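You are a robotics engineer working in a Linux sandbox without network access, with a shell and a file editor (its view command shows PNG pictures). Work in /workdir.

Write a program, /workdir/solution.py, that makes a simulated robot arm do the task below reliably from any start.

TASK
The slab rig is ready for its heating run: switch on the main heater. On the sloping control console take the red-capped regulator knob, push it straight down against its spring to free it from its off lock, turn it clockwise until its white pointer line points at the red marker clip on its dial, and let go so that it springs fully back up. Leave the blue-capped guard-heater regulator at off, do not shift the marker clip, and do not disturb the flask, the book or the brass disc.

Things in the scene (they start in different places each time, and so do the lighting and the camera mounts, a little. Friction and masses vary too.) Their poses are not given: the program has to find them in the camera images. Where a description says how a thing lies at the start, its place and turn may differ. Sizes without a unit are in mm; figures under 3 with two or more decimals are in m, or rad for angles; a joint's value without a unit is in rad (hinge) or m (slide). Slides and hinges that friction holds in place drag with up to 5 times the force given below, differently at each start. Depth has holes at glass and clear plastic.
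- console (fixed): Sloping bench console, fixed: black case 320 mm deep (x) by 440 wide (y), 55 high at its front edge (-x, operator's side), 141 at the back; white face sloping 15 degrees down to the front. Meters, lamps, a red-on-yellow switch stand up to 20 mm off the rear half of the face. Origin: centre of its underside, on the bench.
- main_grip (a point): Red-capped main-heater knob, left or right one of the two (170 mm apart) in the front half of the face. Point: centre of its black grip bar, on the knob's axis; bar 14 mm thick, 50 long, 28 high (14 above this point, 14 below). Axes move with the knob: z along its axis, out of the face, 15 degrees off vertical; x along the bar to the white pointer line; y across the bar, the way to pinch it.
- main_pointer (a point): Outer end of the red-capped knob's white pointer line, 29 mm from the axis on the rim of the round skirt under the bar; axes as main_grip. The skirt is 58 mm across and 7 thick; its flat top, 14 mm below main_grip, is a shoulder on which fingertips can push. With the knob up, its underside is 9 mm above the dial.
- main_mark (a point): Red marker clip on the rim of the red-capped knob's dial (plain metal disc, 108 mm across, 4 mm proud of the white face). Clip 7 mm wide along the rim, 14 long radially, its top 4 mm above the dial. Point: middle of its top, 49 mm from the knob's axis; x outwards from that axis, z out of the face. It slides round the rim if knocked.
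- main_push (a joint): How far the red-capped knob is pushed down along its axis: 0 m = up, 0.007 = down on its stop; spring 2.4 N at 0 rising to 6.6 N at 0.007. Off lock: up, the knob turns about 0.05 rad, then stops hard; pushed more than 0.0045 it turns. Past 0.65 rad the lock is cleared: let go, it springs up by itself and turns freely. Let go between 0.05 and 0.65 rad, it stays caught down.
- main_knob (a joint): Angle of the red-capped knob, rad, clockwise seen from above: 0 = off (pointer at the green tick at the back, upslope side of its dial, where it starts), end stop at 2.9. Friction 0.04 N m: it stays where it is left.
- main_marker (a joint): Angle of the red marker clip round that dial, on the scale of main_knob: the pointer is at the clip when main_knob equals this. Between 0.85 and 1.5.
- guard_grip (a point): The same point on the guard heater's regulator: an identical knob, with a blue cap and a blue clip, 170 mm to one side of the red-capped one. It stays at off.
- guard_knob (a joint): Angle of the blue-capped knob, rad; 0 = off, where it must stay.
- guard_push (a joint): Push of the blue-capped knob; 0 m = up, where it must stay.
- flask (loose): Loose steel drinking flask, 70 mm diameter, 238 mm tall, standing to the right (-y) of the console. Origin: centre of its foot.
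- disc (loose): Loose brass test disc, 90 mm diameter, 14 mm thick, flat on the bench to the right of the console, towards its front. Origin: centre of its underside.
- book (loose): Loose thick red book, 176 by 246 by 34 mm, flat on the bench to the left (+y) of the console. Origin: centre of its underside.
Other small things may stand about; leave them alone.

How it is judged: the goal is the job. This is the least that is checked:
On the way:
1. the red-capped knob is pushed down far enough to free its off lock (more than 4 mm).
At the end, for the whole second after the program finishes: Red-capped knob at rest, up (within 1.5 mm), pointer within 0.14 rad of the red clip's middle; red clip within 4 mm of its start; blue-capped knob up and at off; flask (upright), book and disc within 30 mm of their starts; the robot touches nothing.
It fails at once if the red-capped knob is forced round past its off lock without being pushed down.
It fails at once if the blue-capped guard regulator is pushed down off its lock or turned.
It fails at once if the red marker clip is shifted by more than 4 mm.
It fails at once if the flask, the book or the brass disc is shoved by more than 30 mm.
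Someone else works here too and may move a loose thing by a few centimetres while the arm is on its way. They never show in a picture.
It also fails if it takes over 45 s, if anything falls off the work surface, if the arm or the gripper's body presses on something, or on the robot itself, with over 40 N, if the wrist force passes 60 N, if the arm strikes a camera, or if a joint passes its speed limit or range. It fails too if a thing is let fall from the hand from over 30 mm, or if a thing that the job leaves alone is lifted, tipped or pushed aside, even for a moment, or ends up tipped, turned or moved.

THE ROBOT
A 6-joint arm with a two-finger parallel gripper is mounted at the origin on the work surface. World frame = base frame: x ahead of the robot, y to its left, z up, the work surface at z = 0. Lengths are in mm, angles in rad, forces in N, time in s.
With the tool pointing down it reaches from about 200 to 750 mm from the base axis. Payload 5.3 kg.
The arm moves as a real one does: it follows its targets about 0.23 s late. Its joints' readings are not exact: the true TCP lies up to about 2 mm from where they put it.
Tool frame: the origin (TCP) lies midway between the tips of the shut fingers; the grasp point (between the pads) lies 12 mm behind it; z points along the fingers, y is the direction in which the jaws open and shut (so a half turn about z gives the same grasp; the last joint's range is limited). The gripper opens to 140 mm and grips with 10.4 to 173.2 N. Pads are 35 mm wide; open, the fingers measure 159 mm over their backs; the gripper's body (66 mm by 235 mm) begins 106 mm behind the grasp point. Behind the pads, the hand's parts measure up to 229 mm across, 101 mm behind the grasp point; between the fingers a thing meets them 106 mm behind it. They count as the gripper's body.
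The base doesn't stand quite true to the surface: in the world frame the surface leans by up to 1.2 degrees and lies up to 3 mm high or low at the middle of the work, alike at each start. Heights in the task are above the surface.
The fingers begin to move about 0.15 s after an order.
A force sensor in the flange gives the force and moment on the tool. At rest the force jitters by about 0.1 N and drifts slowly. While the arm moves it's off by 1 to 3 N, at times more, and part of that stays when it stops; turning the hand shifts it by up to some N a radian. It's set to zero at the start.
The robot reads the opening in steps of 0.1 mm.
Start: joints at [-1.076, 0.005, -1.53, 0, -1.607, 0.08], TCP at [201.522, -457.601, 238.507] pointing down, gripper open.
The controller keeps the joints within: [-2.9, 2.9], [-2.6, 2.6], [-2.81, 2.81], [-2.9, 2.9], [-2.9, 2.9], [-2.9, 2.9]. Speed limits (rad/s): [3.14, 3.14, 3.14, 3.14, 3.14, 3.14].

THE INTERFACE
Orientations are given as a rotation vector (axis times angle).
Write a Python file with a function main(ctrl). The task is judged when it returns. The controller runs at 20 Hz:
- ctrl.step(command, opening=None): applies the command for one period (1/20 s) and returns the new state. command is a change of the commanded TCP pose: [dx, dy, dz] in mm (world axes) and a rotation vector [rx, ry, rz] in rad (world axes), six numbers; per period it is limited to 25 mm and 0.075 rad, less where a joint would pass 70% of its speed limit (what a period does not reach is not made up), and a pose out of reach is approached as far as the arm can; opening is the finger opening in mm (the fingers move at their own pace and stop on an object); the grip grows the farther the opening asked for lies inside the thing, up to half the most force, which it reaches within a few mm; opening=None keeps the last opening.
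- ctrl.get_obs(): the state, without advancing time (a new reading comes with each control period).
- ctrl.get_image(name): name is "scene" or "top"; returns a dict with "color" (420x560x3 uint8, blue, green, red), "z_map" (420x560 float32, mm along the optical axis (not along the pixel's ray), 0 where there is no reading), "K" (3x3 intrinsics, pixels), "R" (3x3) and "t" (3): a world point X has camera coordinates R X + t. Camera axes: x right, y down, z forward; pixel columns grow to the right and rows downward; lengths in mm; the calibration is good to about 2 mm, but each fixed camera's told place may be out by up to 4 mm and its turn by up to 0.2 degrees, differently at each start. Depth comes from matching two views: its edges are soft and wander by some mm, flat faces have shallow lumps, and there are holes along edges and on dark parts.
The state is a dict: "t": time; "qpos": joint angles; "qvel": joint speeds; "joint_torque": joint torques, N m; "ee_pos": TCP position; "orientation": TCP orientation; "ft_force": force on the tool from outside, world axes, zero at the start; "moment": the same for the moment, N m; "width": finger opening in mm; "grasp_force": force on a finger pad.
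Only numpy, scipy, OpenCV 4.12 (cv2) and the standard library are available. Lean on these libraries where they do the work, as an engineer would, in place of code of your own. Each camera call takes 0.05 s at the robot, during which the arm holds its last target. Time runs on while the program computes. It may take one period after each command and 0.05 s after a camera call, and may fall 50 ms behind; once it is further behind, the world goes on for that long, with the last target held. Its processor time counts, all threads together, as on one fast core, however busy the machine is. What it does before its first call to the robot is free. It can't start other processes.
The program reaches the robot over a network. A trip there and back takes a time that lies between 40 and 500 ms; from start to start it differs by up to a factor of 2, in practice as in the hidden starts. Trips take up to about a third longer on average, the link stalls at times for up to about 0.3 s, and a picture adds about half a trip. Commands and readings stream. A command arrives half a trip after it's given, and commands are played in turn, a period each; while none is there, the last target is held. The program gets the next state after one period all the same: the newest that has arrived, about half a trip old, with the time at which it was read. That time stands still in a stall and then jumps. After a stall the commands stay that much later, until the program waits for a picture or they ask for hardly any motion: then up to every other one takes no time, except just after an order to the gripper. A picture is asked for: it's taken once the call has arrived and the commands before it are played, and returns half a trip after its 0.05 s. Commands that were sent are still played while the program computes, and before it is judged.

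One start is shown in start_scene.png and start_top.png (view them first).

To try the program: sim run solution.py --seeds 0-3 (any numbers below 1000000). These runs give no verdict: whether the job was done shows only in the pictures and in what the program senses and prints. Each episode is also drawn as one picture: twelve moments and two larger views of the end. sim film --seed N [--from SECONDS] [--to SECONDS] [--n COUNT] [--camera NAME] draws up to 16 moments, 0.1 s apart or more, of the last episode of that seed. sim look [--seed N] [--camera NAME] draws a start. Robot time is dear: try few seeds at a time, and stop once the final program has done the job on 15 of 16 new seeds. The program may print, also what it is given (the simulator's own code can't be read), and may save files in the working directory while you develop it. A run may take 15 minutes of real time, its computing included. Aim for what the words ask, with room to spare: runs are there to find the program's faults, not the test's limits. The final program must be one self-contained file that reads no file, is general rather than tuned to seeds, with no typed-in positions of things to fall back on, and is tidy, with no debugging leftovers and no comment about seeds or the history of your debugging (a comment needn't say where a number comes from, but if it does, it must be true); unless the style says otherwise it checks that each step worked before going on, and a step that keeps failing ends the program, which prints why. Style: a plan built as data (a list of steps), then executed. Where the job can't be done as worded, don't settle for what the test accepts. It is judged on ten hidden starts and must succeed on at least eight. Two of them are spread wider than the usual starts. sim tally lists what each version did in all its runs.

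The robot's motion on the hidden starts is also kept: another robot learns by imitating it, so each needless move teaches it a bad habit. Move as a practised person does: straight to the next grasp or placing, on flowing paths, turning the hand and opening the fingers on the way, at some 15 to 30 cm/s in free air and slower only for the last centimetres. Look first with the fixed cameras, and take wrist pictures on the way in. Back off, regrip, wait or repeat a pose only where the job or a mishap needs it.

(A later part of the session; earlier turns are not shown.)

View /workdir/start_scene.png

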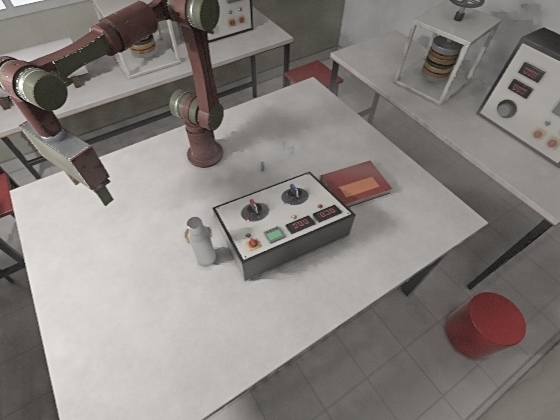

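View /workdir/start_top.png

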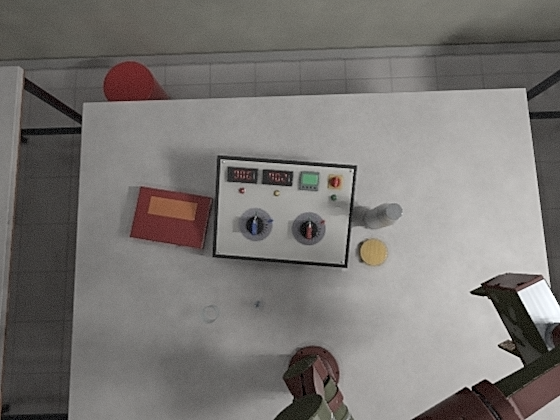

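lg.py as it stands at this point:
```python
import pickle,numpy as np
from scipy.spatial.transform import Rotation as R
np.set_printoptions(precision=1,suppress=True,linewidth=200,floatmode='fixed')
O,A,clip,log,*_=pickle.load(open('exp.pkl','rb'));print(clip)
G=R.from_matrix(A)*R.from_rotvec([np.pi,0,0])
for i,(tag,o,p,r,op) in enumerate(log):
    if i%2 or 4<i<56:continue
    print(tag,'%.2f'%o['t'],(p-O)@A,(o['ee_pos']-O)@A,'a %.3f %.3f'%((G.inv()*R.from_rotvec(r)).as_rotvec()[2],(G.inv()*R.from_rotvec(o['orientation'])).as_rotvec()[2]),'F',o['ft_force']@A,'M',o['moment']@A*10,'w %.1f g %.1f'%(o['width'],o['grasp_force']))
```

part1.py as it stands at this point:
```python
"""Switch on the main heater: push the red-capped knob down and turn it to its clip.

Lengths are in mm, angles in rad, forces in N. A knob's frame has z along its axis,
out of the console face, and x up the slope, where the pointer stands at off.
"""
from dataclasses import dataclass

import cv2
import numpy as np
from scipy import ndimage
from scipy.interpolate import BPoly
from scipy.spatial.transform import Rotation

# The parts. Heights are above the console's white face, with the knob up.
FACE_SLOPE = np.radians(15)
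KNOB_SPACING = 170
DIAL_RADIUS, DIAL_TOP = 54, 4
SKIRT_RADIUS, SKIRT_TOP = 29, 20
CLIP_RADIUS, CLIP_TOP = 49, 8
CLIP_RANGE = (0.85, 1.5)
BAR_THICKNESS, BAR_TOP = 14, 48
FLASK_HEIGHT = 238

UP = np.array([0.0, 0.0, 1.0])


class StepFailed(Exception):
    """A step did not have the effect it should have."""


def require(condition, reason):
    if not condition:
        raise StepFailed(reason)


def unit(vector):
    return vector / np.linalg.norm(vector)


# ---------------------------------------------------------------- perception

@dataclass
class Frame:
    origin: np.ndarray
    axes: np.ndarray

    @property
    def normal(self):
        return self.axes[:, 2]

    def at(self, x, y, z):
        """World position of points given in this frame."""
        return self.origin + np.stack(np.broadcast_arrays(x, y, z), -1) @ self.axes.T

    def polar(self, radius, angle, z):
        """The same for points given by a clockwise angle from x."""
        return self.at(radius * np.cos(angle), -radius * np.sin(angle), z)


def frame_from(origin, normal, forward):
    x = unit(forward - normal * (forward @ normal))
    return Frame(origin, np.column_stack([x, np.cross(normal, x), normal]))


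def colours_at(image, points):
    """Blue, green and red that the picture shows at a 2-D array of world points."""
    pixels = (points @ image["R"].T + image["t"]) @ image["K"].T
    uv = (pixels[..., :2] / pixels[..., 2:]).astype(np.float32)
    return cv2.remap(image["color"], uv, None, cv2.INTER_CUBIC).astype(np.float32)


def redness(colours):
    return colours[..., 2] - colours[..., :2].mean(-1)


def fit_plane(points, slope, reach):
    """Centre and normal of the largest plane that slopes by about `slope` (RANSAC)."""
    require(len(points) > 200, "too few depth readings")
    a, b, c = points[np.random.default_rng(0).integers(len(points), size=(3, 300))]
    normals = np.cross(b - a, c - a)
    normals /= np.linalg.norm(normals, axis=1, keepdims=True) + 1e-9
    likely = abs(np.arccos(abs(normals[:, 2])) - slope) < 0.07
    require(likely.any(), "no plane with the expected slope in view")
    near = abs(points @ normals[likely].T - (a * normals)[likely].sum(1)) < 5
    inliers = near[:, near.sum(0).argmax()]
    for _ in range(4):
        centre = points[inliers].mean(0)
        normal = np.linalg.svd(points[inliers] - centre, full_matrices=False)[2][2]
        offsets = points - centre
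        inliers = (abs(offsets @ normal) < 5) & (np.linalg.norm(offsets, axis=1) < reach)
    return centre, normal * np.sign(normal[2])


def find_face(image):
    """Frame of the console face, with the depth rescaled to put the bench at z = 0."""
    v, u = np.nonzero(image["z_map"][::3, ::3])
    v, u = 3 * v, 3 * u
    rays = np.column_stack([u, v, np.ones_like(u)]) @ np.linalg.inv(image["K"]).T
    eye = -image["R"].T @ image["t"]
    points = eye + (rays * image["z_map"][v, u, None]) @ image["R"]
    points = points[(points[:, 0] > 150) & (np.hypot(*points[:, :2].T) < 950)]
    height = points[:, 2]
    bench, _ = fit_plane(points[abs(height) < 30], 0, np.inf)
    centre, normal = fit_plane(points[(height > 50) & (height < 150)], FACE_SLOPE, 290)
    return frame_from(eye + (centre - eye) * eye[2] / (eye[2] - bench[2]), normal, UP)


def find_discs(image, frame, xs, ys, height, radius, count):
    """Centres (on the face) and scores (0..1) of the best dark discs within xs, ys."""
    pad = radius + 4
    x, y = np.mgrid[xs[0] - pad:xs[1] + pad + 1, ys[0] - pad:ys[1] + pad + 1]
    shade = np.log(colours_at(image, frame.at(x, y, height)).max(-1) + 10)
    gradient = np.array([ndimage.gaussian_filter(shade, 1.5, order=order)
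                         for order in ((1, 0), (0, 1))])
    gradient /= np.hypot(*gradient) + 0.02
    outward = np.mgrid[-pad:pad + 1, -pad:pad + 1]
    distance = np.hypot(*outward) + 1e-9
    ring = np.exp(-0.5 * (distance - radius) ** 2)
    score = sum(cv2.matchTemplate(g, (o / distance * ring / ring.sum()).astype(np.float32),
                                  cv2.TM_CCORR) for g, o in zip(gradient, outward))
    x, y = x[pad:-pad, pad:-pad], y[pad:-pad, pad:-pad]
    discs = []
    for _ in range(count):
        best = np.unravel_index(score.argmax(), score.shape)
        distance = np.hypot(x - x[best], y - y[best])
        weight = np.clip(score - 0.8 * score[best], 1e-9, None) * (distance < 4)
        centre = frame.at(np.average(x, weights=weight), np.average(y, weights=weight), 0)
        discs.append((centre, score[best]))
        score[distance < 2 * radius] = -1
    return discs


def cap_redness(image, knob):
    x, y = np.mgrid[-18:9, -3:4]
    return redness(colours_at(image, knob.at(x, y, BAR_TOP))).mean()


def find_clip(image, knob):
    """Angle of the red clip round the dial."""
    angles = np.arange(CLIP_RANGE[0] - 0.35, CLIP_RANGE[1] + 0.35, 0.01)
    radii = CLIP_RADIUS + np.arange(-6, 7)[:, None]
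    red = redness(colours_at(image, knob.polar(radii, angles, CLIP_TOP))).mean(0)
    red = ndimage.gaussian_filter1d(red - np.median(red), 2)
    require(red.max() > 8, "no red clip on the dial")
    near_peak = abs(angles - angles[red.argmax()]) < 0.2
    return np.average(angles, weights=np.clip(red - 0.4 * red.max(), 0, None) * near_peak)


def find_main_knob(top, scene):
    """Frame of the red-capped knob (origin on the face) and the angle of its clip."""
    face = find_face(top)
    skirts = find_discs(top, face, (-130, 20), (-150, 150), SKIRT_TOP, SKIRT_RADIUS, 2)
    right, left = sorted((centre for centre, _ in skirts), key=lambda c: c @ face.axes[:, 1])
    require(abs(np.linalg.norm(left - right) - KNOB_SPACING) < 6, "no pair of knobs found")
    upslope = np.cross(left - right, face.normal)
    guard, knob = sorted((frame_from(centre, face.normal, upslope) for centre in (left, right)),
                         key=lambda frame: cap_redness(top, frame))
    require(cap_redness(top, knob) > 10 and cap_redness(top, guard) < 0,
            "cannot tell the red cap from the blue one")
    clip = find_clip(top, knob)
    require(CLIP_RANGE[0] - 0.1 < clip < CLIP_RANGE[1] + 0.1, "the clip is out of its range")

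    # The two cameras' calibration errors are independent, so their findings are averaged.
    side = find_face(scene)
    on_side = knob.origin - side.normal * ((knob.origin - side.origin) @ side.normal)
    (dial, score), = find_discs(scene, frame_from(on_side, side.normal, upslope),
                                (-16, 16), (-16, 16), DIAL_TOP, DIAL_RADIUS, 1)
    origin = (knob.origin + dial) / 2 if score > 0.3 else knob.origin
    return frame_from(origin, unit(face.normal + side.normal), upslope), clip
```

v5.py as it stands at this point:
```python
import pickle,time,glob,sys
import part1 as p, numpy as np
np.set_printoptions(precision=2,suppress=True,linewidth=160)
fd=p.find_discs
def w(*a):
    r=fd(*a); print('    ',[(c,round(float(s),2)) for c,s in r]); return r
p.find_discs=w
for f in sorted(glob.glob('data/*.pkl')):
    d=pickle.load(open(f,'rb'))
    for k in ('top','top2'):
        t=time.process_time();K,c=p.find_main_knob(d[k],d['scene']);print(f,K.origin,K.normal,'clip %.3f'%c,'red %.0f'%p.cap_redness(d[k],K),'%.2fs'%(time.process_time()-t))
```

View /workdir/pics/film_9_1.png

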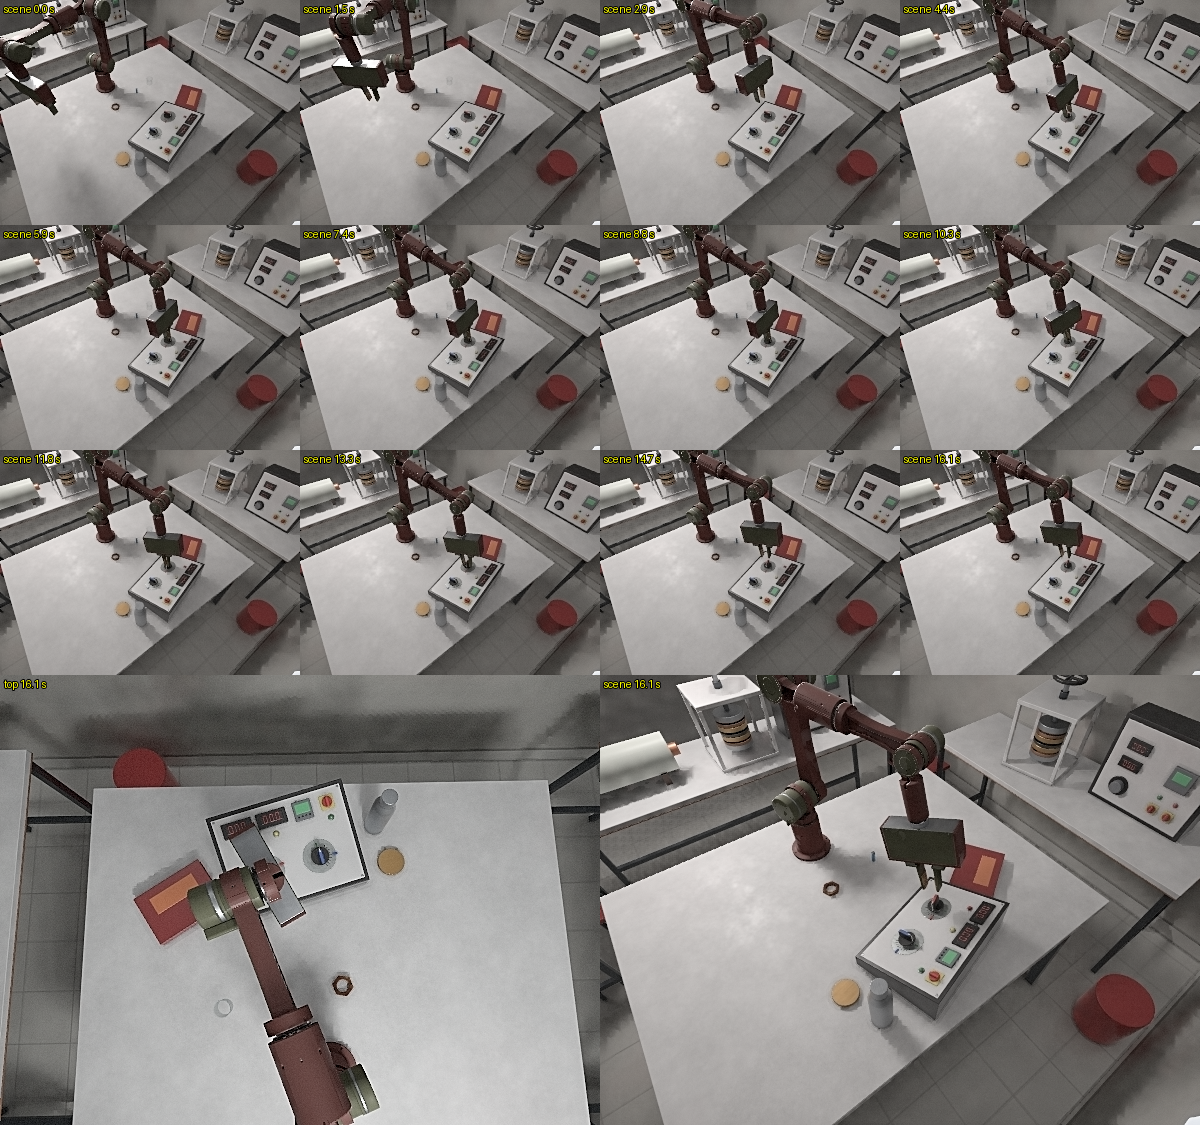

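```bash
cd /workdir; cat > lg2.py <<'E'
import pickle,numpy as np
np.set_printoptions(precision=2,suppress=True,linewidth=200,floatmode='fixed')
O,A,clip,log,*_=pickle.load(open('exp.pkl','rb'))
q0=log[83][1]['qpos'];print(q0);m0=log[83][1]['moment']
for i,(tag,o,p,r,op) in enumerate(log):
    if i%6:continue
    M=(o['moment']-m0)@A
    print(tag,'%.2f'%o['t'],(o['qpos']-q0)*1000,(o['ee_pos']-O)@A,o['ft_force']@A,np.array([-M[1],M[0]])/.295)
E
python3 lg2.py
```

```text
[ 0.37  0.09 -1.73 -0.03 -1.05  0.09]
app 0.27 [-1448.02   -85.37   196.16    31.16  -556.74   -11.29] [-520.06 -496.54  299.66] [-0.10  0.10 -0.02] [ 2.12 -0.17]
app 0.57 [-1447.78   -86.03   196.17    31.18  -556.75   -13.36] [-519.85 -496.53  299.94] [ 0.36 -0.50 -0.07] [ 1.99 -0.44]
app 0.87 [-1420.13  -122.07   190.85    36.61  -570.77   -45.94] [-502.22 -486.45  310.42] [-0.80  0.11 -0.92] [ 1.92 -0.33]
app 1.17 [-1331.17  -209.60   155.05    53.53  -602.67   -88.23] [-456.89 -448.59  321.10] [-1.76 -0.19 -1.14] [ 1.69 -0.17]
app 1.46 [-1146.13  -326.86   107.01    68.15  -636.06   -84.60] [-383.78 -385.42  327.83] [ 1.86  2.56 -1.69] [ 1.39 -0.02]
app 1.77 [-840.72 -418.84   70.73   70.75 -646.54    7.52] [-289.98 -296.24  321.22] [0.76 2.94 0.90] [ 1.21 -0.02]
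app 2.07 [-489.86 -423.94   66.23   50.56 -603.10  126.86] [-196.35 -197.21  298.55] [2.61 4.13 0.96] [1.12 0.34]
app 2.37 [-220.50 -340.94   85.75   22.33 -500.61  169.85] [-113.36 -109.97  258.09] [4.71 5.63 1.00] [0.80 0.40]
app 2.67 [ -76.62 -237.27   96.75    8.88 -375.40  126.18] [-54.09 -47.34 206.75] [3.75 6.60 2.31] [0.51 0.36]
app 2.96 [ -19.76 -156.75   85.83    7.65 -252.48   50.05] [-17.71 -13.95 156.61] [1.56 6.58 1.61] [0.29 0.17]
app 3.25 [  -2.74  -95.60   51.40    7.61 -146.34    4.75] [ -4.61  -1.36 105.89] [ 3.75  7.60 -0.93] [0.13 0.02]
app 3.55 [ -0.01 -40.54  20.62   4.43 -59.52  -0.01] [-0.31  1.01 60.64] [ 2.92  7.54 -0.48] [ 0.09 -0.10]
wait 3.86 [ -0.01  -6.60   3.53   0.89 -10.94  -0.02] [-0.24  0.68 33.85] [2.41 7.18 0.29] [ 0.03 -0.01]
wait 4.17 [ 0.01 -0.36  0.34  0.09 -0.79  0.00] [ 0.13  0.62 28.93] [2.32 7.47 0.55] [ 0.06 -0.01]
close 4.46 [ 0.01  0.02  0.02 -0.02  0.03 -0.01] [ 0.16  0.60 28.58] [2.11 7.22 0.84] [0.04 0.01]
close 4.76 [-0.02  0.09 -0.08 -0.02  0.13 -0.05] [ 0.11  0.58 28.50] [2.34 7.17 0.55] [-0.01  0.01]
close 5.06 [-0.54  0.15 -0.11 -0.48  0.12 -0.01] [ 0.09  0.07 28.47] [1.58 9.92 2.04] [-0.91  3.00]
close 5.37 [-0.69  0.14 -0.11 -0.42  0.14  0.00] [ 0.10  0.00 28.47] [ 1.69 12.38  2.32] [-0.95  5.32]
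y1 5.67 [-0.70  0.14 -0.10 -0.42  0.13  0.01] [ 0.11 -0.01 28.48] [ 1.31 12.28  2.34] [-1.03  5.32]
y1 5.96 [-0.73  0.14 -0.07 -0.44  0.11 -0.02] [ 0.12 -0.03 28.49] [ 1.62 12.31  2.23] [-0.93  5.35]
y-1 6.27 [-0.68  0.16 -0.06 -0.44  0.12  0.62] [ 0.13  0.00 28.49] [ 1.20 12.45  2.04] [-1.02  5.29]
y-1 6.56 [-1.02  0.15 -0.08 -0.25  0.13  0.64] [ 0.11 -0.15 28.47] [ 1.68 15.97  2.22] [-1.11  9.44]
y0 6.87 [-1.05  0.08 -0.10 -0.23  0.12  0.65] [ 0.11 -0.16 28.50] [ 1.61 17.19  2.25] [-1.12 10.21]
y0 7.17 [-1.07  0.07 -0.11 -0.19  0.12  0.60] [ 0.10 -0.16 28.50] [ 1.62 17.04  2.28] [-1.11 10.28]
push 7.47 [-1.10  0.11 -0.08 -0.20  0.16  0.63] [ 0.13 -0.17 28.49] [ 1.73 17.08  2.57] [-1.08 10.22]
push 7.77 [-1.05  0.51 -0.15 -0.26  0.63  0.64] [ 0.16 -0.15 28.23] [ 1.18 16.76  3.55] [-2.29  9.99]
push 8.07 [-1.11  4.75 -2.35 -0.36  6.97  0.62] [ 0.10 -0.10 24.86] [ 0.97 14.65  5.14] [-1.74  7.22]
push 8.36 [-1.11  7.98 -3.81 -0.43 11.70  0.61] [ 0.14 -0.02 22.39] [ 0.54 11.62  6.37] [-2.05  5.08]
push 8.65 [-1.13  8.41 -4.07 -0.44 12.36  0.63] [ 0.11 -0.03 22.02] [ 0.29 11.85  6.69] [-2.20  4.86]
push 8.97 [-1.10  9.25 -4.43 -0.50 13.46  0.63] [ 0.08 -0.01 21.39] [-0.39 11.32  9.72] [-2.75  4.39]
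turn 9.27 [-1.13  9.25 -4.38 -0.50 13.49  0.62] [ 0.13 -0.02 21.42] [-0.16 11.48 10.27] [-2.77  4.46]
turn 9.57 [-1.16  9.28 -4.42 -0.46 13.47  2.50] [ 0.08 -0.03 21.38] [-0.15 11.14 10.45] [-2.70  4.32]
turn 9.87 [-1.40  9.23 -4.39 -0.47 13.48 64.29] [ 0.12 -0.19 21.42] [-0.16  9.99  9.74] [-2.86  3.73]
turn 10.16 [ -1.85   9.25  -4.42  -0.60  13.49 203.91] [ 0.11 -0.52 21.40] [-0.79  6.73 11.04] [-3.73  1.47]
turn 10.46 [ -2.54   9.27  -4.46  -0.67  13.33 407.57] [ 0.01 -1.00 21.37] [-3.36  3.19 12.20] [-6.91 -1.71]
turn 10.77 [ -2.60   9.21  -4.86  -2.12  13.17 650.38] [-0.22 -1.58 21.31] [-9.51  2.13 18.32] [-11.15  -2.10]
turn 11.06 [ -2.67   9.16  -5.20  -3.20  12.92 882.45] [-0.48 -2.04 21.24] [-16.35  -0.54  26.46] [-17.39  -3.74]
turn 11.37 [  -2.63    9.16   -5.58   -3.90   12.67 1099.88] [-0.80 -2.30 21.11] [-21.82  -3.13  33.92] [-23.85  -4.90]
turn 11.67 [  -2.64    9.15   -5.58   -4.26   11.87 1254.29] [-1.11 -2.47 21.14] [-25.62  -5.41  33.27] [-24.66  -5.65]
turn 11.96 [  -2.69    9.15   -5.63   -4.36   11.44 1323.19] [-1.33 -2.56 21.12] [-24.99  -5.46  33.81] [-25.04  -5.90]
turn 12.26 [  -2.87    9.14   -5.65   -4.27   11.43 1333.97] [-1.35 -2.64 21.11] [-25.90  -2.43  34.30] [-25.67  -3.27]
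open 12.56 [  -2.84    9.36   -5.48   -4.16   12.09 1334.91] [-1.02 -2.55 21.06] [-8.63 -0.79 10.53] [-9.72 -1.25]
open 12.86 [  -2.84   11.34   -5.51   -4.13   14.39 1336.37] [-0.68 -2.46 19.90] [-0.42  1.15  1.56] [-0.10 -0.17]
up 13.16 [  -2.85   11.40   -5.51   -4.16   14.42 1336.78] [-0.68 -2.49 19.87] [-0.45  0.90  1.38] [-0.08 -0.16]
up 13.45 [  -2.84   11.41   -5.51   -2.00   14.39 1336.89] [-0.83 -1.69 19.76] [0.05 0.29 1.50] [-0.05 -0.23]
up 13.76 [  -0.84   -8.58    7.82   -1.13  -21.63 1336.91] [-1.24 -0.84 36.95] [ 0.65  0.43 -0.54] [-0.03 -0.07]
up 14.06 [   1.84  -52.26   36.84   -0.53  -89.57 1336.93] [ 0.61 -0.23 74.89] [0.08 0.67 0.72] [-0.08 -0.11]
up 14.37 [   3.09  -75.55   57.02   -0.27 -132.77 1336.89] [ 0.45 -0.23 97.44] [-0.81  0.85  0.90] [-0.08 -0.09]
```

```bash
cd /workdir; python3 - <<'E'
s=open('part1.py').read()
s=s.replace('''from dataclasses import dataclass
''','''from collections import namedtuple
from dataclasses import dataclass
''')
s=s.replace('''FLASK_HEIGHT = 238

UP''','''CAP_ALONG, CAP_ACROSS = np.mgrid[-20:9:2, -3:4:2]
PUSH_TO_UNLOCK, PUSH_TRAVEL = 4.5, 7
FLASK_HEIGHT = 238

# The robot.
PERIOD = 0.05
SENSOR_LEVER = 295          # force sensor to pads
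GRIP_STIFFNESS = 30         # N/mm, sideways, of the hand on the bar

# The motion.
SPEED, ACCELERATION, BRAKING = 280, 700, 350
TURN_RATE = 0.9
CLEAR_OPENING, CLOSING_FROM, CLOSING_SPEED = 40, 30, 22
GRIP_OPENING = BAR_THICKNESS - 1
TIP_HEIGHT = SKIRT_TOP + 8
YIELD = 0.06                # mm/N that the hand gives way to a side force
FORCE_LIMIT, TORQUE_LIMIT = 40, 0.8

UP''')
s=s.replace('''def cap_redness(image, knob):
    x, y = np.mgrid[-18:9, -3:4]
    return redness(colours_at(image, knob.at(x, y, BAR_TOP))).mean()
''','''def cap_redness(image, knob, angle=0.0, push=0.0, outset=0.0):
    """Redness where the cap would be, or `outset` to either side of that."""
    across = CAP_ACROSS + outset * np.sign(CAP_ACROSS)
    points = knob.polar(np.hypot(CAP_ALONG, across), angle + np.arctan2(across, CAP_ALONG),
                        BAR_TOP - push)
    return redness(colours_at(image, points)).mean()
''')
s=s.replace('''def find_main_knob(top, scene):
    """Frame of the red-capped knob (origin on the face) and the angle of its clip."""
''','''def find_main_knob(top, scene):
    """Find the red-capped knob and its clip."""
''')
s=s.replace('''    origin = (knob.origin + dial) / 2 if score > 0.3 else knob.origin
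    return frame_from(origin, unit(face.normal + side.normal), upslope), clip
''','''    if score < 0.3:
        dial = knob.origin
    normal = unit(face.normal + side.normal)
    return Sighting(frame_from((knob.origin + dial) / 2, normal, upslope),
                    frame_from(dial, normal, upslope), clip)
''')
s=s.replace('''def frame_from(''','''@dataclass
class Sighting:
    knob: Frame             # origin where the knob's axis meets the face
    knob_in_scene: Frame    # the same as the scene camera alone places it
    clip: float


def frame_from(''',1)
open('part1.py','w').write(s)
E
cat > v6.py <<'E'
import pickle,glob,numpy as np,cv2
from part1 import *
np.set_printoptions(precision=2,suppress=True,linewidth=160)
O,A,clip,log,top,sc,top2,sc2=pickle.load(open('exp.pkl','rb'))
S=find_main_knob(top,sc);K=S.knob_in_scene
x,y=np.mgrid[70:-70:-.25,70:-70:-.25]
cv2.imwrite('t.png',np.hstack([colours_at(i,K.at(x,y,48)) for i in (sc,sc2)]))
def fit(im,K):
    r=[(cap_redness(im,K,a,p)-cap_redness(im,K,a,p,8),a,p) for a in np.arange(-.4,2,.04) for p in np.arange(-4,10,1.)]
    return np.array(max(r))
print(clip,fit(sc,K),fit(sc2,K))
for f in sorted(glob.glob('data/*.pkl')):
    d=pickle.load(open(f,'rb'));S=find_main_knob(d['top'],d['scene']);K=S.knob
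    p0=d['obs']['ee_pos'];end=K.at(0,0,28)
    p1=p0+.25*(end-p0);p1[2]=238+100
    P=BPoly(np.array([p0,p1,K.at(0,0,290),K.at(0,0,170),K.at(0,0,110),end])[:,None],[0,1])(np.linspace(0,1,200))
    L=(P-K.origin)@K.axes
    # flask anywhere beyond the console edge, for a right-hand knob
    print(fit(d['scene'],S.knob_in_scene),'zmax %.0f'%P[:,2].max(),'z at y=-300,-200,-135,-100,-50,-20:',np.interp([-300,-200,-135,-100,-50,-20],L[:,1],P[:,2]).round(),'off@60,80',np.interp([60,80],L[::-1,2][:80],np.hypot(*L[::-1,:2].T)[:80]),'len %.0f'%np.linalg.norm(np.diff(P,axis=0),axis=1).sum())
E
python3 v6.py
```

View /workdir/t.png

```text
1.3353362535125872 [10.34  0.12 -1.  ] [15.39  1.2   1.  ]
[10.34  0.12 -1.  ] zmax 314 z at y=-300,-200,-135,-100,-50,-20: [308. 314. 307. 298. 273. 242.] off@60,80 [0.1  0.71] len 872
[15.41  0.12  2.  ] zmax 314 z at y=-300,-200,-135,-100,-50,-20: [302. 314. 310. 302. 278. 245.] off@60,80 [0.08 0.54] len 695
[11.98  0.04  3.  ] zmax 314 z at y=-300,-200,-135,-100,-50,-20: [308. 314. 307. 298. 274. 242.] off@60,80 [0.07 0.52] len 650
[11.77  0.04  0.  ] zmax 314 z at y=-300,-200,-135,-100,-50,-20: [314. 310. 299. 289. 264. 233.] off@60,80 [0.1  0.69] len 814
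[13.38  0.04  2.  ] zmax 314 z at y=-300,-200,-135,-100,-50,-20: [293. 313. 311. 304. 281. 248.] off@60,80 [0.06 0.45] len 615
[11.12  0.08  2.  ] zmax 314 z at y=-300,-200,-135,-100,-50,-20: [314. 311. 300. 290. 265. 234.] off@60,80 [0.09 0.67] len 783
[14.38  0.04  2.  ] zmax 314 z at y=-300,-200,-135,-100,-50,-20: [307. 314. 308. 299. 274. 242.] off@60,80 [0.08 0.54] len 687
[11.48  0.16  3.  ] zmax 313 z at y=-300,-200,-135,-100,-50,-20: [313. 307. 296. 285. 260. 230.] off@60,80 [0.11 0.75] len 860
[ WARN:0@1.366] global loadsave.cpp:1063 imwrite_ Unsupported depth image for selected encoder is fallbacked to CV_8U.
```

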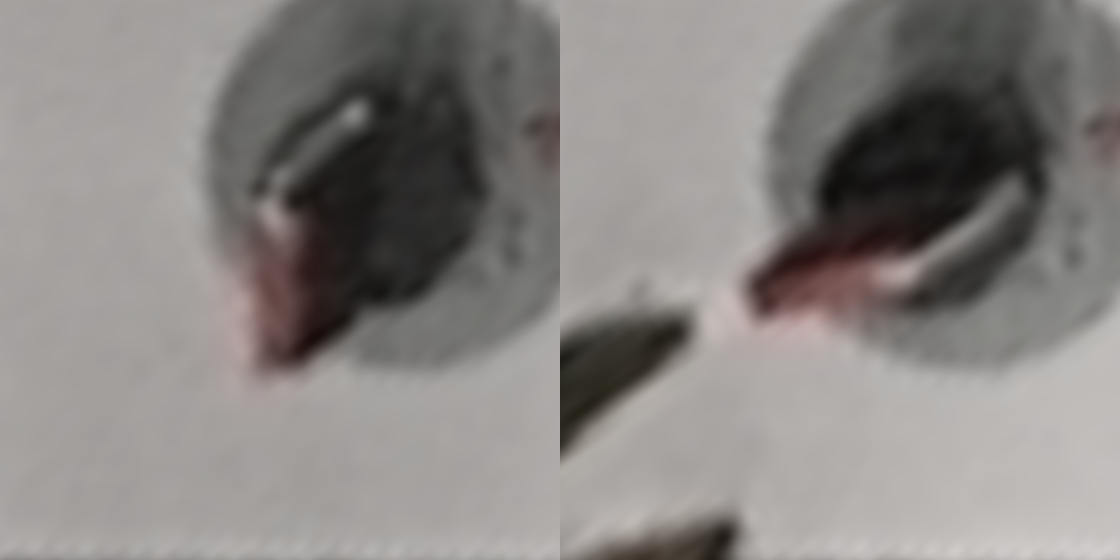

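```bash
cd /workdir; python3 - <<'E'
s=open('part1.py').read()
a=s.index('def cap_redness');b=s.index('def find_clip')
s=s[:a]+'''def colours_on_knob(image, knob, points, angles=(0.0,)):
    """Colours at points fixed to the knob, one row for each angle that it may stand at."""
    x, y, z = points.T
    return colours_at(image, knob.polar(np.hypot(x, y), np.c_[angles] - np.arctan2(y, x), z))


def cap_redness(image, knob):
    return redness(colours_on_knob(image, knob, CAP)).mean()


def read_knob(image, knob):
    """Angle and push at which the knob's white line and red cap best match the picture."""
    angles, pushes = np.arange(-0.3, 2.0, 0.02), np.arange(-4, 11)

    def contrast(points, measure, gap):
        on, left, right = (measure(colours_on_knob(image, knob, points + [0, y, 0], angles))
                           for y in (0, gap, -gap))
        return (on - (left + right) / 2).mean(1)

    score = np.array([contrast(POINTER_LINE - push * UP, lambda c: c.min(-1), 5)
                      + 2 * contrast(CAP - push * UP, redness, 11) for push in pushes])
    row, column = np.unravel_index(score.argmax(), score.shape)
    return angles[column], pushes[row]


'''+s[b:]
s=s.replace('''CAP_ALONG, CAP_ACROSS = np.mgrid[-20:9:2, -3:4:2]
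''','''CAP = np.array([(x, y, BAR_TOP) for x in range(-22, 9, 2) for y in (-2, 0, 2)])
POINTER_LINE = np.array([(x, 0, BAR_TOP) for x in range(13, 26, 2)]
                        + [(25, 0, z) for z in range(SKIRT_TOP, BAR_TOP, 4)]
                        + [(x, 0, SKIRT_TOP) for x in (27, SKIRT_RADIUS)])
''').replace("angles=(0.0,)","angles=0.0").replace("np.c_[angles]","np.reshape(angles, (-1, 1))")
s=s.replace('''    return colours_at(image, knob.polar(np.hypot(x, y), np.reshape(angles, (-1, 1)) - np.arctan2(y, x), z))
''','''    bearings = np.reshape(angles, (-1, 1)) - np.arctan2(y, x)
    return colours_at(image, knob.polar(np.hypot(x, y), bearings, z))
''')
s+='''

# ---------------------------------------------------------------- the hand

class Hand:
    """Streams poses to the robot and reads it back, all in the knob's frame."""

    def __init__(self, ctrl, knob):
        self.ctrl, self.knob = ctrl, knob
        self.at_off = Rotation.from_matrix(knob.axes * [1, -1, -1])
        self.state = ctrl.get_obs()
        self.target = self.position
        self.attitude = Rotation.from_rotvec(self.state["orientation"])
        self.zero_moment = None

    @property
    def position(self):
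        return (self.state["ee_pos"] - self.knob.origin) @ self.knob.axes

    @property
    def angle(self):
        """The knob angle that the hand's turn stands for."""
        turn = self.at_off.inv() * Rotation.from_rotvec(self.state["orientation"])
        return turn.as_rotvec()[2]

    @property
    def width(self):
        return self.state["width"]

    @property
    def axial_force(self):
        return self.state["ft_force"] @ self.knob.normal

    @property
    def moment(self):
        return (self.state["moment"] - self.zero_moment) @ self.knob.axes

    @property
    def side_force(self):
        """Taken from the moment, which drifts far less than the force as the hand turns."""
        return np.array([-self.moment[1], self.moment[0], 0]) * 1000 / SENSOR_LEVER

    def tare(self):
        self.zero_moment = self.state["moment"]

    def turned_to(self, angle):
        return self.at_off * Rotation.from_rotvec(angle * UP)

    def move(self, target=None, attitude=None, opening=None):
        """Command one period; whatever is not given is held."""
        target = self.target if target is None else target
        attitude = self.attitude if attitude is None else attitude
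        command = np.r_[self.knob.axes @ (target - self.target),
                        (attitude * self.attitude.inv()).as_rotvec()]
        self.state = self.ctrl.step(command, opening)
        self.target, self.attitude = target, attitude

    def require_light_load(self):
        force = np.linalg.norm(self.state["ft_force"])
        require(force < FORCE_LIMIT, f"the hand meets {force:.0f} N")

    def require_bar_held(self):
        require(abs(self.width - BAR_THICKNESS) < 2 and self.state["grasp_force"] > 10,
                f"the bar is not held (opening {self.width:.1f} mm)")


def periods(seconds):
    return range(1, int(np.ceil(seconds / PERIOD)) + 1)


def ease(share):
    share = np.clip(share, 0, 1)
    return share * share * (3 - 2 * share)


def timed_path(control_points):
    """One point per period along a Bezier curve, from rest to rest."""
    curve = BPoly(np.array(control_points)[:, None], [0, 1])(np.linspace(0, 1, 400))
    lengths = np.linalg.norm(np.diff(curve, axis=0), axis=1)
    gone = np.cumsum(lengths) - lengths / 2
    speeds = np.sqrt(2 * np.minimum(ACCELERATION * gone, BRAKING * (lengths.sum() - gone)))
    times = np.r_[0, np.cumsum(lengths / np.minimum(speeds, SPEED))]
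    ticks = np.array(periods(times[-1])) * PERIOD
    return np.column_stack([np.interp(ticks, times, column) for column in curve.T])


# ---------------------------------------------------------------- the steps

def reach(hand, tip_height, opening):
    """Arc over the flask, turning the hand on the way, and come down the knob's axis."""
    goal = tip_height * UP
    crest = hand.knob.at(*(0.75 * hand.target))
    crest[2] = FLASK_HEIGHT + 100
    path = timed_path([hand.target, (crest - hand.knob.origin) @ hand.knob.axes,
                       goal + 220 * UP, goal + 120 * UP, goal + 70 * UP, goal])
    start = hand.attitude
    turn = (hand.at_off * start.inv()).as_rotvec()
    for i, point in enumerate(path, 1):
        hand.move(point, Rotation.from_rotvec(turn * ease(i / (0.75 * len(path)))) * start,
                  opening)
        hand.require_light_load()
    for _ in periods(2):
        if np.linalg.norm(hand.position - goal) < 8:
            hand.tare()
            return
        hand.move()
        hand.require_light_load()
    raise StepFailed("the hand did not arrive at the knob")


def pinch(hand, opening):
    """Close on the bar; if one finger meets it first, move over to centre the hand on it."""
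    order, target = CLOSING_FROM, hand.target.copy()
    for _ in periods(5):
        gap = max(hand.width - BAR_THICKNESS, 0)
        if gap < 0.5 and hand.state["grasp_force"] > 20:
            hand.require_bar_held()
            return
        force = hand.side_force[1]
        if abs(force) > 3:
            target[1] = hand.position[1] + np.sign(force) * gap / 2 + YIELD * force
        if abs(force) < 8 or gap < 1:
            order = max(order - CLOSING_SPEED * PERIOD, min(order, hand.width - 8), opening)
        hand.move(target.copy(), opening=order)
        hand.require_light_load()
    raise StepFailed(f"the fingers did not close on the bar (opening {hand.width:.1f} mm)")


def push(hand, depth):
    """Push the held knob down until the encoders and the spring both show it is unlocked."""
    start, height, idle_force = hand.target, hand.position[2], hand.axial_force
    for i in periods(3):
        sunk, force = height - hand.position[2], hand.axial_force - idle_force
        if sunk > PUSH_TO_UNLOCK + 0.5 and force > 2:
            hand.require_bar_held()
            return
        require(force < 20, f"the knob resists with {force:.0f} N after {sunk:.1f} mm")
        creep = np.clip(i * PERIOD - 1.1, 0, 1.5) * 2
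        z = np.interp(ease(i * PERIOD / 0.4), [0, 1], [start[2], height - depth]) - creep
        hand.move(np.r_[start[:2], z])
    raise StepFailed(f"the knob did not go down ({sunk:.1f} mm, {force:.1f} N)")


def turn(hand, angle):
    """Turn the knob while following its true axis.

    A hand that holds the bar off its middle must swing round the knob's axis. That offset
    is fitted to the way the bar has drawn the hand so far, and fed forward to beat the lag.
    """
    def swing(turned):
        return np.array([np.cos(turned) - 1, -np.sin(turned), 0])

    def unloaded_position():
        return hand.position + hand.side_force / GRIP_STIFFNESS

    start, height = unloaded_position(), hand.target[2]
    duration = 1.5 * angle / TURN_RATE
    fit_sum, fit_weight = 0.0, 0.05
    for i in periods(duration + 2):
        if i * PERIOD > duration and abs(hand.angle - angle) < 0.025:
            return
        swung = swing(hand.angle)
        fit_sum = 0.9 * fit_sum + swung @ (unloaded_position() - start)
        fit_weight = 0.9 * fit_weight + swung @ swung + 0.005
        order = angle * ease(i * PERIOD / duration)
        goal = (hand.position + YIELD * hand.side_force
                + fit_sum / fit_weight * (swing(order) - swung))
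        hand.move(np.r_[(hand.target + goal)[:2] / 2, height], hand.turned_to(order))
        hand.require_bar_held()
        hand.require_light_load()
        require(abs(hand.moment[2]) < TORQUE_LIMIT, "the knob will not turn")
    raise StepFailed(f"the hand turned to {hand.angle:.2f} rad, not {angle:.2f}")


def let_go(hand, opening):
    for _ in periods(2):
        hand.move(opening=opening)
        if hand.width > BAR_THICKNESS + 3:
            return
    raise StepFailed("the fingers did not open")


def withdraw(hand, tip_height):
    """Rise along the knob's axis, clear of the bar."""
    for point in timed_path([hand.target, np.r_[hand.target[:2], tip_height]]):
        hand.move(point)
    for _ in periods(2):
        if hand.position[2] > tip_height - 20:
            return
        hand.move()
    raise StepFailed("the hand did not come clear of the knob")


def inspect(hand, knob, angle):
    """See in the scene camera that the knob stands at the clip and has sprung up."""
    seen_angle, seen_push = read_knob(hand.ctrl.get_image("scene"), knob)
    seen = f"knob seen at {seen_angle:.2f} rad (clip {angle:.2f}), {seen_push} mm down"
    require(abs(seen_angle - angle) < 0.14 and seen_push < PUSH_TO_UNLOCK, seen)
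    print(seen)


def look(ctrl):
    return find_main_knob(ctrl.get_image("top"), ctrl.get_image("scene"))


# ---------------------------------------------------------------- the plan

Step = namedtuple("Step", "action arguments tries", defaults=[{}, 1])

BACK_OFF = [
    Step(let_go, dict(opening=CLEAR_OPENING), tries=2),
    Step(withdraw, dict(tip_height=BAR_TOP + 50)),
]


def make_plan(sighting):
    return [
        Step(reach, dict(tip_height=TIP_HEIGHT, opening=CLEAR_OPENING)),
        Step(pinch, dict(opening=GRIP_OPENING), tries=2),
        Step(push, dict(depth=PUSH_TRAVEL + 0.3)),
        Step(turn, dict(angle=sighting.clip)),
        *BACK_OFF,
        Step(inspect, dict(knob=sighting.knob_in_scene, angle=sighting.clip), tries=3),
    ]


def perform(step, agent):
    for _ in range(step.tries):
        try:
            return step.action(agent, **step.arguments)
        except StepFailed as failure:
            reason = f"{step.action.__name__} failed: {failure}"
            print(reason)
    raise StepFailed(reason)


def main(ctrl):
    hand = None
    try:
        sighting = perform(Step(look, tries=4), ctrl)
        hand = Hand(ctrl, sighting.knob)
        for step in make_plan(sighting):
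            perform(step, hand)
        print("Done: the main heater is on.")
    except StepFailed as failure:
        print(f"Stopped, {failure}")
        if hand is not None and hand.target[2] < BAR_TOP:
            with suppress(StepFailed):
                for step in BACK_OFF:
                    perform(step, hand)
'''
s=s.replace("from dataclasses","from contextlib import suppress\nfrom dataclasses")
open('solution.py','w').write(s)
E
cat > v7.py <<'E'
import pickle,glob,numpy as np,time
from solution import *
np.set_printoptions(precision=2,suppress=True,linewidth=160)
O,A,clip,log,top,sc,top2,sc2=pickle.load(open('exp.pkl','rb'))
S=find_main_knob(top,sc);t=time.time();print(clip,read_knob(sc2,S.knob_in_scene),time.time()-t)
class C:
    def __init__(s,o): s.o=dict(o);s.P=[]
    def get_obs(s): return s.o
    def step(s,c,op):
        s.o['ee_pos']=s.o['ee_pos']+c[:3];s.P.append(np.r_[s.o['ee_pos'],np.linalg.norm(c[:3]),np.linalg.norm(c[3:])]);return s.o
for f in sorted(glob.glob('data/*.pkl')):
    d=pickle.load(open(f,'rb'));S=find_main_knob(d['top'],d['scene']);K=S.knob
    c=C(d['obs']);reach(Hand(c,K),28,40);P=np.array(c.P);L=(P[:,:3]-K.origin)@K.axes
    print(np.array(read_knob(d['scene'],S.knob_in_scene)),len(P),P[:,2:].max(0),np.interp([-400,-300,-200,-135,-100,-50,-20],L[:,1],P[:,2]).round())
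E
python3 v7.py
cat > mk.sh <<'E'
# mk.sh: logging copy of the solution; optional deliberate offset of the knob estimate
cat solution.py - > dbg.py <<X

_main=main;_mv=Hand.move;LOG=[];_look=look;_pf=perform;TAG=[''];IM=[];_rk=read_knob
def _m(s,*a,**k):
    _mv(s,*a,**k)
    LOG.append((TAG[0],s.state['t'],s.target,s.position,s.angle,s.side_force if s.zero_moment is not None else np.zeros(3),s.axial_force,s.width,s.state['grasp_force'],s.moment[2] if s.zero_moment is not None else 0))
Hand.move=_m
def look(c):
    S=_look(c);S.knob.origin=S.knob.at($1);return S
def perform(st,a):
    TAG[0]=st.action.__name__;return _pf(st,a)
def read_knob(im,k):
    IM.append((im,k.origin,k.axes));return _rk(im,k)
def main(c):
    import pickle
    _main(c);n='%.0f_%.0f'%tuple(abs(LOG[0][2][:2]));print(n);pickle.dump((LOG,IM),open('logs/'+n+'.pkl','wb'))
X
E
cat > lg.py <<'E'
import pickle,sys,numpy as np
np.set_printoptions(precision=1,suppress=True,linewidth=200,floatmode='fixed')
L,_=pickle.load(open(sys.argv[1],'rb'))
for i,l in enumerate(L):
    if i%2==0 and l[2][2]<70: print(l[0],'%.2f'%l[1],l[2],l[3],'a %.3f'%l[4],'F',l[5][:2],'Fz %.1f w %.1f g %.0f Mz %.2f'%l[6:])
E
mkdir -p logs; sh mk.sh 0,0,0; sim run dbg.py --seeds 1; python3 lg.py logs/*.pkl
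```

```text
1.3353362535125872 (np.float64(1.3200000000000014), np.int64(-3)) 0.06609845161437988
[ 0. -2.] 73 [299.53  14.     0.04] [282. 298. 297. 287. 277. 253. 223.]
[0. 0.] 60 [299.43  14.     0.04] [265. 294. 299. 291. 281. 257. 227.]
[-0.02  0.  ] 56 [299.47  14.     0.03] [281. 297. 297. 287. 277. 253. 224.]
[ 0. -1.] 68 [299.65  14.     0.03] [297. 299. 291. 278. 268. 244. 216.]
[-0.02 -2.  ] 54 [299.16  14.     0.04] [239. 287. 299. 293. 284. 260. 230.]
[0. 0.] 66 [299.55  14.     0.03] [297. 299. 292. 279. 269. 245. 217.]
[0. 0.] 59 [299.51  14.     0.04] [279. 297. 298. 288. 278. 253. 224.]
[0. 0.] 72 [298.88  14.     0.03] [298. 298. 288. 275. 264. 240. 213.]
seed 1: ran (10.34 s)
  peaks (forces smoothed over 0.04 s; joint_speed as a share of its limit): {'wrist_N': 49.62, 'joint_speed': 0.28}
  printed:
    turn failed: the hand meets 42 N
    Stopped, turn failed: the hand meets 42 N
    518_495
seed 1 drawn, picture: /workdir/pics/film_10_1.png
1 run
reach 3.36 [-0.3 -0.3 67.4] [-19.3 -13.8 133.9] a 0.004 F [0.0 0.0] Fz 0.4 w 40.1 g 0 Mz 0.00
reach 3.47 [-0.0 -0.0 52.5] [ -8.6  -5.6 113.0] a 0.003 F [0.0 0.0] Fz 1.6 w 40.1 g 0 Mz 0.00
reach 3.55 [-0.0 -0.0 41.2] [-3.4 -1.9 97.4] a 0.002 F [0.0 0.0] Fz -0.1 w 40.1 g 0 Mz 0.00
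reach 3.66 [-0.0 -0.0 33.3] [-0.9  0.6 78.1] a 0.002 F [0.0 0.0] Fz -0.7 w 40.1 g 0 Mz 0.00
reach 3.77 [-0.0 -0.0 29.0] [ 0.6  1.3 61.4] a 0.002 F [0.0 0.0] Fz -0.4 w 40.1 g 0 Mz 0.00
reach 3.86 [ 0.0  0.0 28.0] [ 0.8  0.8 49.2] a 0.001 F [0.0 0.0] Fz 0.1 w 40.1 g 0 Mz 0.00
reach 3.97 [ 0.0  0.0 28.0] [ 0.4  0.5 38.8] a 0.001 F [0.0 0.0] Fz -1.3 w 40.1 g 0 Mz 0.00
pinch 4.07 [ 0.0  0.0 28.0] [ 0.1  0.4 33.2] a 0.000 F [ 0.0 -0.0] Fz 0.0 w 40.1 g 0 Mz 0.01
pinch 4.17 [ 0.0  0.0 28.0] [ 0.0  0.3 30.6] a -0.000 F [ 0.0 -0.0] Fz 0.5 w 40.1 g 0 Mz 0.00
pinch 4.27 [ 0.0  0.0 28.0] [ 0.1  0.2 29.4] a -0.000 F [0.0 0.0] Fz 0.8 w 37.8 g 0 Mz -0.01
pinch 4.37 [ 0.0  0.0 28.0] [ 0.1  0.2 28.9] a -0.000 F [ 0.0 -0.0] Fz 1.0 w 31.0 g 0 Mz 0.01
pinch 4.46 [ 0.0  0.0 28.0] [ 0.1  0.1 28.7] a -0.000 F [0.0 0.0] Fz 1.0 w 30.1 g 0 Mz 0.01
pinch 4.57 [ 0.0  0.0 28.0] [ 0.1  0.1 28.6] a -0.001 F [-0.0  0.0] Fz 0.5 w 29.3 g 0 Mz -0.00
pinch 4.66 [ 0.0  0.0 28.0] [ 0.1  0.1 28.5] a -0.000 F [ 0.0 -0.0] Fz 0.5 w 27.6 g 0 Mz 0.00
pinch 4.76 [ 0.0  0.0 28.0] [ 0.1  0.1 28.5] a -0.001 F [-0.0  0.0] Fz 0.6 w 25.5 g 0 Mz 0.01
pinch 4.87 [ 0.0  0.0 28.0] [ 0.1  0.1 28.5] a -0.001 F [ 0.1 -0.0] Fz 0.7 w 23.0 g 0 Mz 0.00
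pinch 4.96 [ 0.0  0.0 28.0] [ 0.1  0.1 28.5] a -0.001 F [-0.0 -0.1] Fz 0.9 w 21.0 g 0 Mz -0.00
pinch 5.06 [ 0.0  0.0 28.0] [ 0.1  0.1 28.4] a -0.001 F [ 0.1 -0.1] Fz 1.1 w 18.9 g 0 Mz 0.01
pinch 5.16 [ 0.0  0.0 28.0] [ 0.1  0.1 28.5] a -0.001 F [0.0 0.0] Fz 0.7 w 16.6 g 0 Mz 0.02
pinch 5.26 [ 0.0  0.0 28.0] [ 0.1  0.1 28.4] a -0.001 F [ 0.0 -0.0] Fz 1.1 w 14.5 g 0 Mz 0.00
push 5.37 [ 0.0  0.0 27.7] [ 0.1  0.1 28.4] a -0.001 F [ 0.1 -0.2] Fz 1.4 w 13.9 g 38 Mz 0.08
push 5.47 [ 0.0  0.0 25.8] [ 0.1  0.1 28.5] a -0.001 F [ 0.0 -0.2] Fz 1.3 w 13.9 g 38 Mz 0.08
push 5.55 [ 0.0  0.0 23.3] [ 0.1  0.1 28.5] a -0.001 F [ 0.0 -0.2] Fz 1.3 w 13.9 g 38 Mz 0.07
push 5.67 [ 0.0  0.0 21.5] [ 0.1  0.1 27.5] a -0.001 F [-0.9 -1.0] Fz 3.4 w 13.9 g 38 Mz 0.07
push 5.75 [ 0.0  0.0 21.2] [ 0.1  0.1 26.1] a -0.001 F [-0.9 -1.5] Fz 4.2 w 13.9 g 38 Mz 0.07
push 5.86 [ 0.0  0.0 21.2] [ 0.1  0.1 24.1] a -0.001 F [-1.2 -0.9] Fz 5.1 w 13.9 g 38 Mz 0.03
turn 5.96 [ 0.0  0.0 21.2] [ 0.1  0.1 22.9] a -0.001 F [-1.2 -1.9] Fz 5.9 w 13.9 g 38 Mz 0.07
turn 6.06 [ 0.1 -0.0 21.2] [ 0.1  0.1 22.3] a -0.001 F [-1.4 -2.4] Fz 6.4 w 13.9 g 38 Mz 0.06
turn 6.17 [ 0.0 -0.0 21.2] [ 0.1  0.1 22.0] a 0.001 F [-1.5 -2.8] Fz 6.6 w 13.9 g 38 Mz 0.07
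turn 6.27 [ 0.1 -0.1 21.2] [ 0.1  0.1 21.8] a 0.009 F [-1.7 -3.0] Fz 6.9 w 13.9 g 38 Mz 0.10
turn 6.36 [ 0.0 -0.0 21.2] [ 0.2 -0.0 21.8] a 0.026 F [-1.9 -0.5] Fz 6.3 w 13.9 g 38 Mz 0.07
turn 6.46 [ 0.0 -0.1 21.2] [ 0.1 -0.1 21.7] a 0.056 F [-1.9 -0.5] Fz 6.2 w 13.9 g 38 Mz 0.08
turn 6.56 [-0.0 -0.2 21.2] [ 0.1 -0.2 21.7] a 0.097 F [-1.9 -1.1] Fz 6.4 w 13.9 g 38 Mz 0.10
turn 6.66 [-0.0 -0.5 21.2] [ 0.1 -0.4 21.6] a 0.149 F [-1.9 -2.0] Fz 6.7 w 13.9 g 38 Mz 0.09
turn 6.76 [-0.1 -0.9 21.2] [ 0.1 -0.5 21.7] a 0.210 F [-1.9 -2.3] Fz 7.1 w 13.9 g 38 Mz 0.07
turn 6.87 [-0.3 -1.2 21.2] [ 0.0 -0.8 21.6] a 0.285 F [-2.0 -2.1] Fz 6.0 w 13.9 g 38 Mz 0.07
turn 6.97 [-0.4 -1.5 21.2] [-0.1 -1.0 21.6] a 0.362 F [-2.0 -1.5] Fz 7.5 w 13.9 g 38 Mz 0.08
turn 7.06 [-0.6 -1.8 21.2] [-0.1 -1.2 21.5] a 0.436 F [-1.8 -1.0] Fz 6.1 w 13.9 g 38 Mz 0.06
turn 7.17 [-0.7 -2.0 21.2] [-0.3 -1.5 21.4] a 0.528 F [-1.5 -0.3] Fz 6.2 w 13.9 g 38 Mz 0.06
turn 7.27 [-1.0 -2.2 21.2] [-0.4 -1.7 21.4] a 0.616 F [-3.0  0.0] Fz 10.4 w 13.9 g 38 Mz 0.05
turn 7.37 [-1.2 -2.4 21.2] [-0.6 -1.9 21.3] a 0.704 F [-4.6  0.2] Fz 16.0 w 13.9 g 38 Mz 0.05
turn 7.47 [-1.5 -2.5 21.2] [-0.7 -2.2 21.3] a 0.792 F [-6.4  0.3] Fz 20.1 w 13.9 g 38 Mz 0.02
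turn 7.57 [-1.7 -2.6 21.2] [-0.8 -2.3 21.2] a 0.878 F [-8.1  0.5] Fz 24.5 w 13.9 g 38 Mz 0.04
turn 7.66 [-2.0 -2.7 21.2] [-1.0 -2.4 21.1] a 0.954 F [-9.7  0.5] Fz 29.8 w 13.9 g 38 Mz 0.02
turn 7.77 [-2.2 -2.8 21.2] [-1.1 -2.6 21.1] a 1.038 F [-11.5   0.6] Fz 36.3 w 13.9 g 39 Mz 0.00
turn 7.87 [-2.4 -2.8 21.2] [-1.3 -2.7 21.0] a 1.109 F [-12.9   0.7] Fz 39.7 w 13.9 g 39 Mz 0.01
let_go 7.97 [-2.4 -2.8 21.2] [-1.4 -2.8 20.9] a 1.172 F [-14.3   0.6] Fz 44.8 w 13.9 g 39 Mz 0.00
let_go 8.07 [-2.4 -2.8 21.2] [-1.5 -2.8 20.9] a 1.223 F [-15.4   0.7] Fz 48.9 w 13.9 g 39 Mz -0.02
let_go 8.15 [-2.4 -2.8 21.2] [-2.4 -2.9 19.6] a 1.250 F [-0.1 -0.2] Fz 1.4 w 22.1 g 0 Mz -0.12
withdraw 8.27 [-2.4 -2.8 25.2] [-3.5 -3.1 18.9] a 1.267 F [-0.1 -0.1] Fz 0.7 w 38.3 g 0 Mz -0.14
withdraw 8.36 [-2.4 -2.8 36.2] [-3.5 -3.2 18.9] a 1.273 F [-0.0 -0.2] Fz 0.9 w 39.8 g 0 Mz -0.12
withdraw 8.47 [-2.4 -2.8 53.5] [-3.2 -3.3 19.6] a 1.277 F [-0.2 -0.2] Fz -0.1 w 39.9 g 0 Mz -0.13
withdraw 8.56 [-2.4 -2.8 69.4] [-4.3 -3.5 24.3] a 1.278 F [ 0.0 -0.1] Fz -1.1 w 39.9 g 0 Mz -0.11
```

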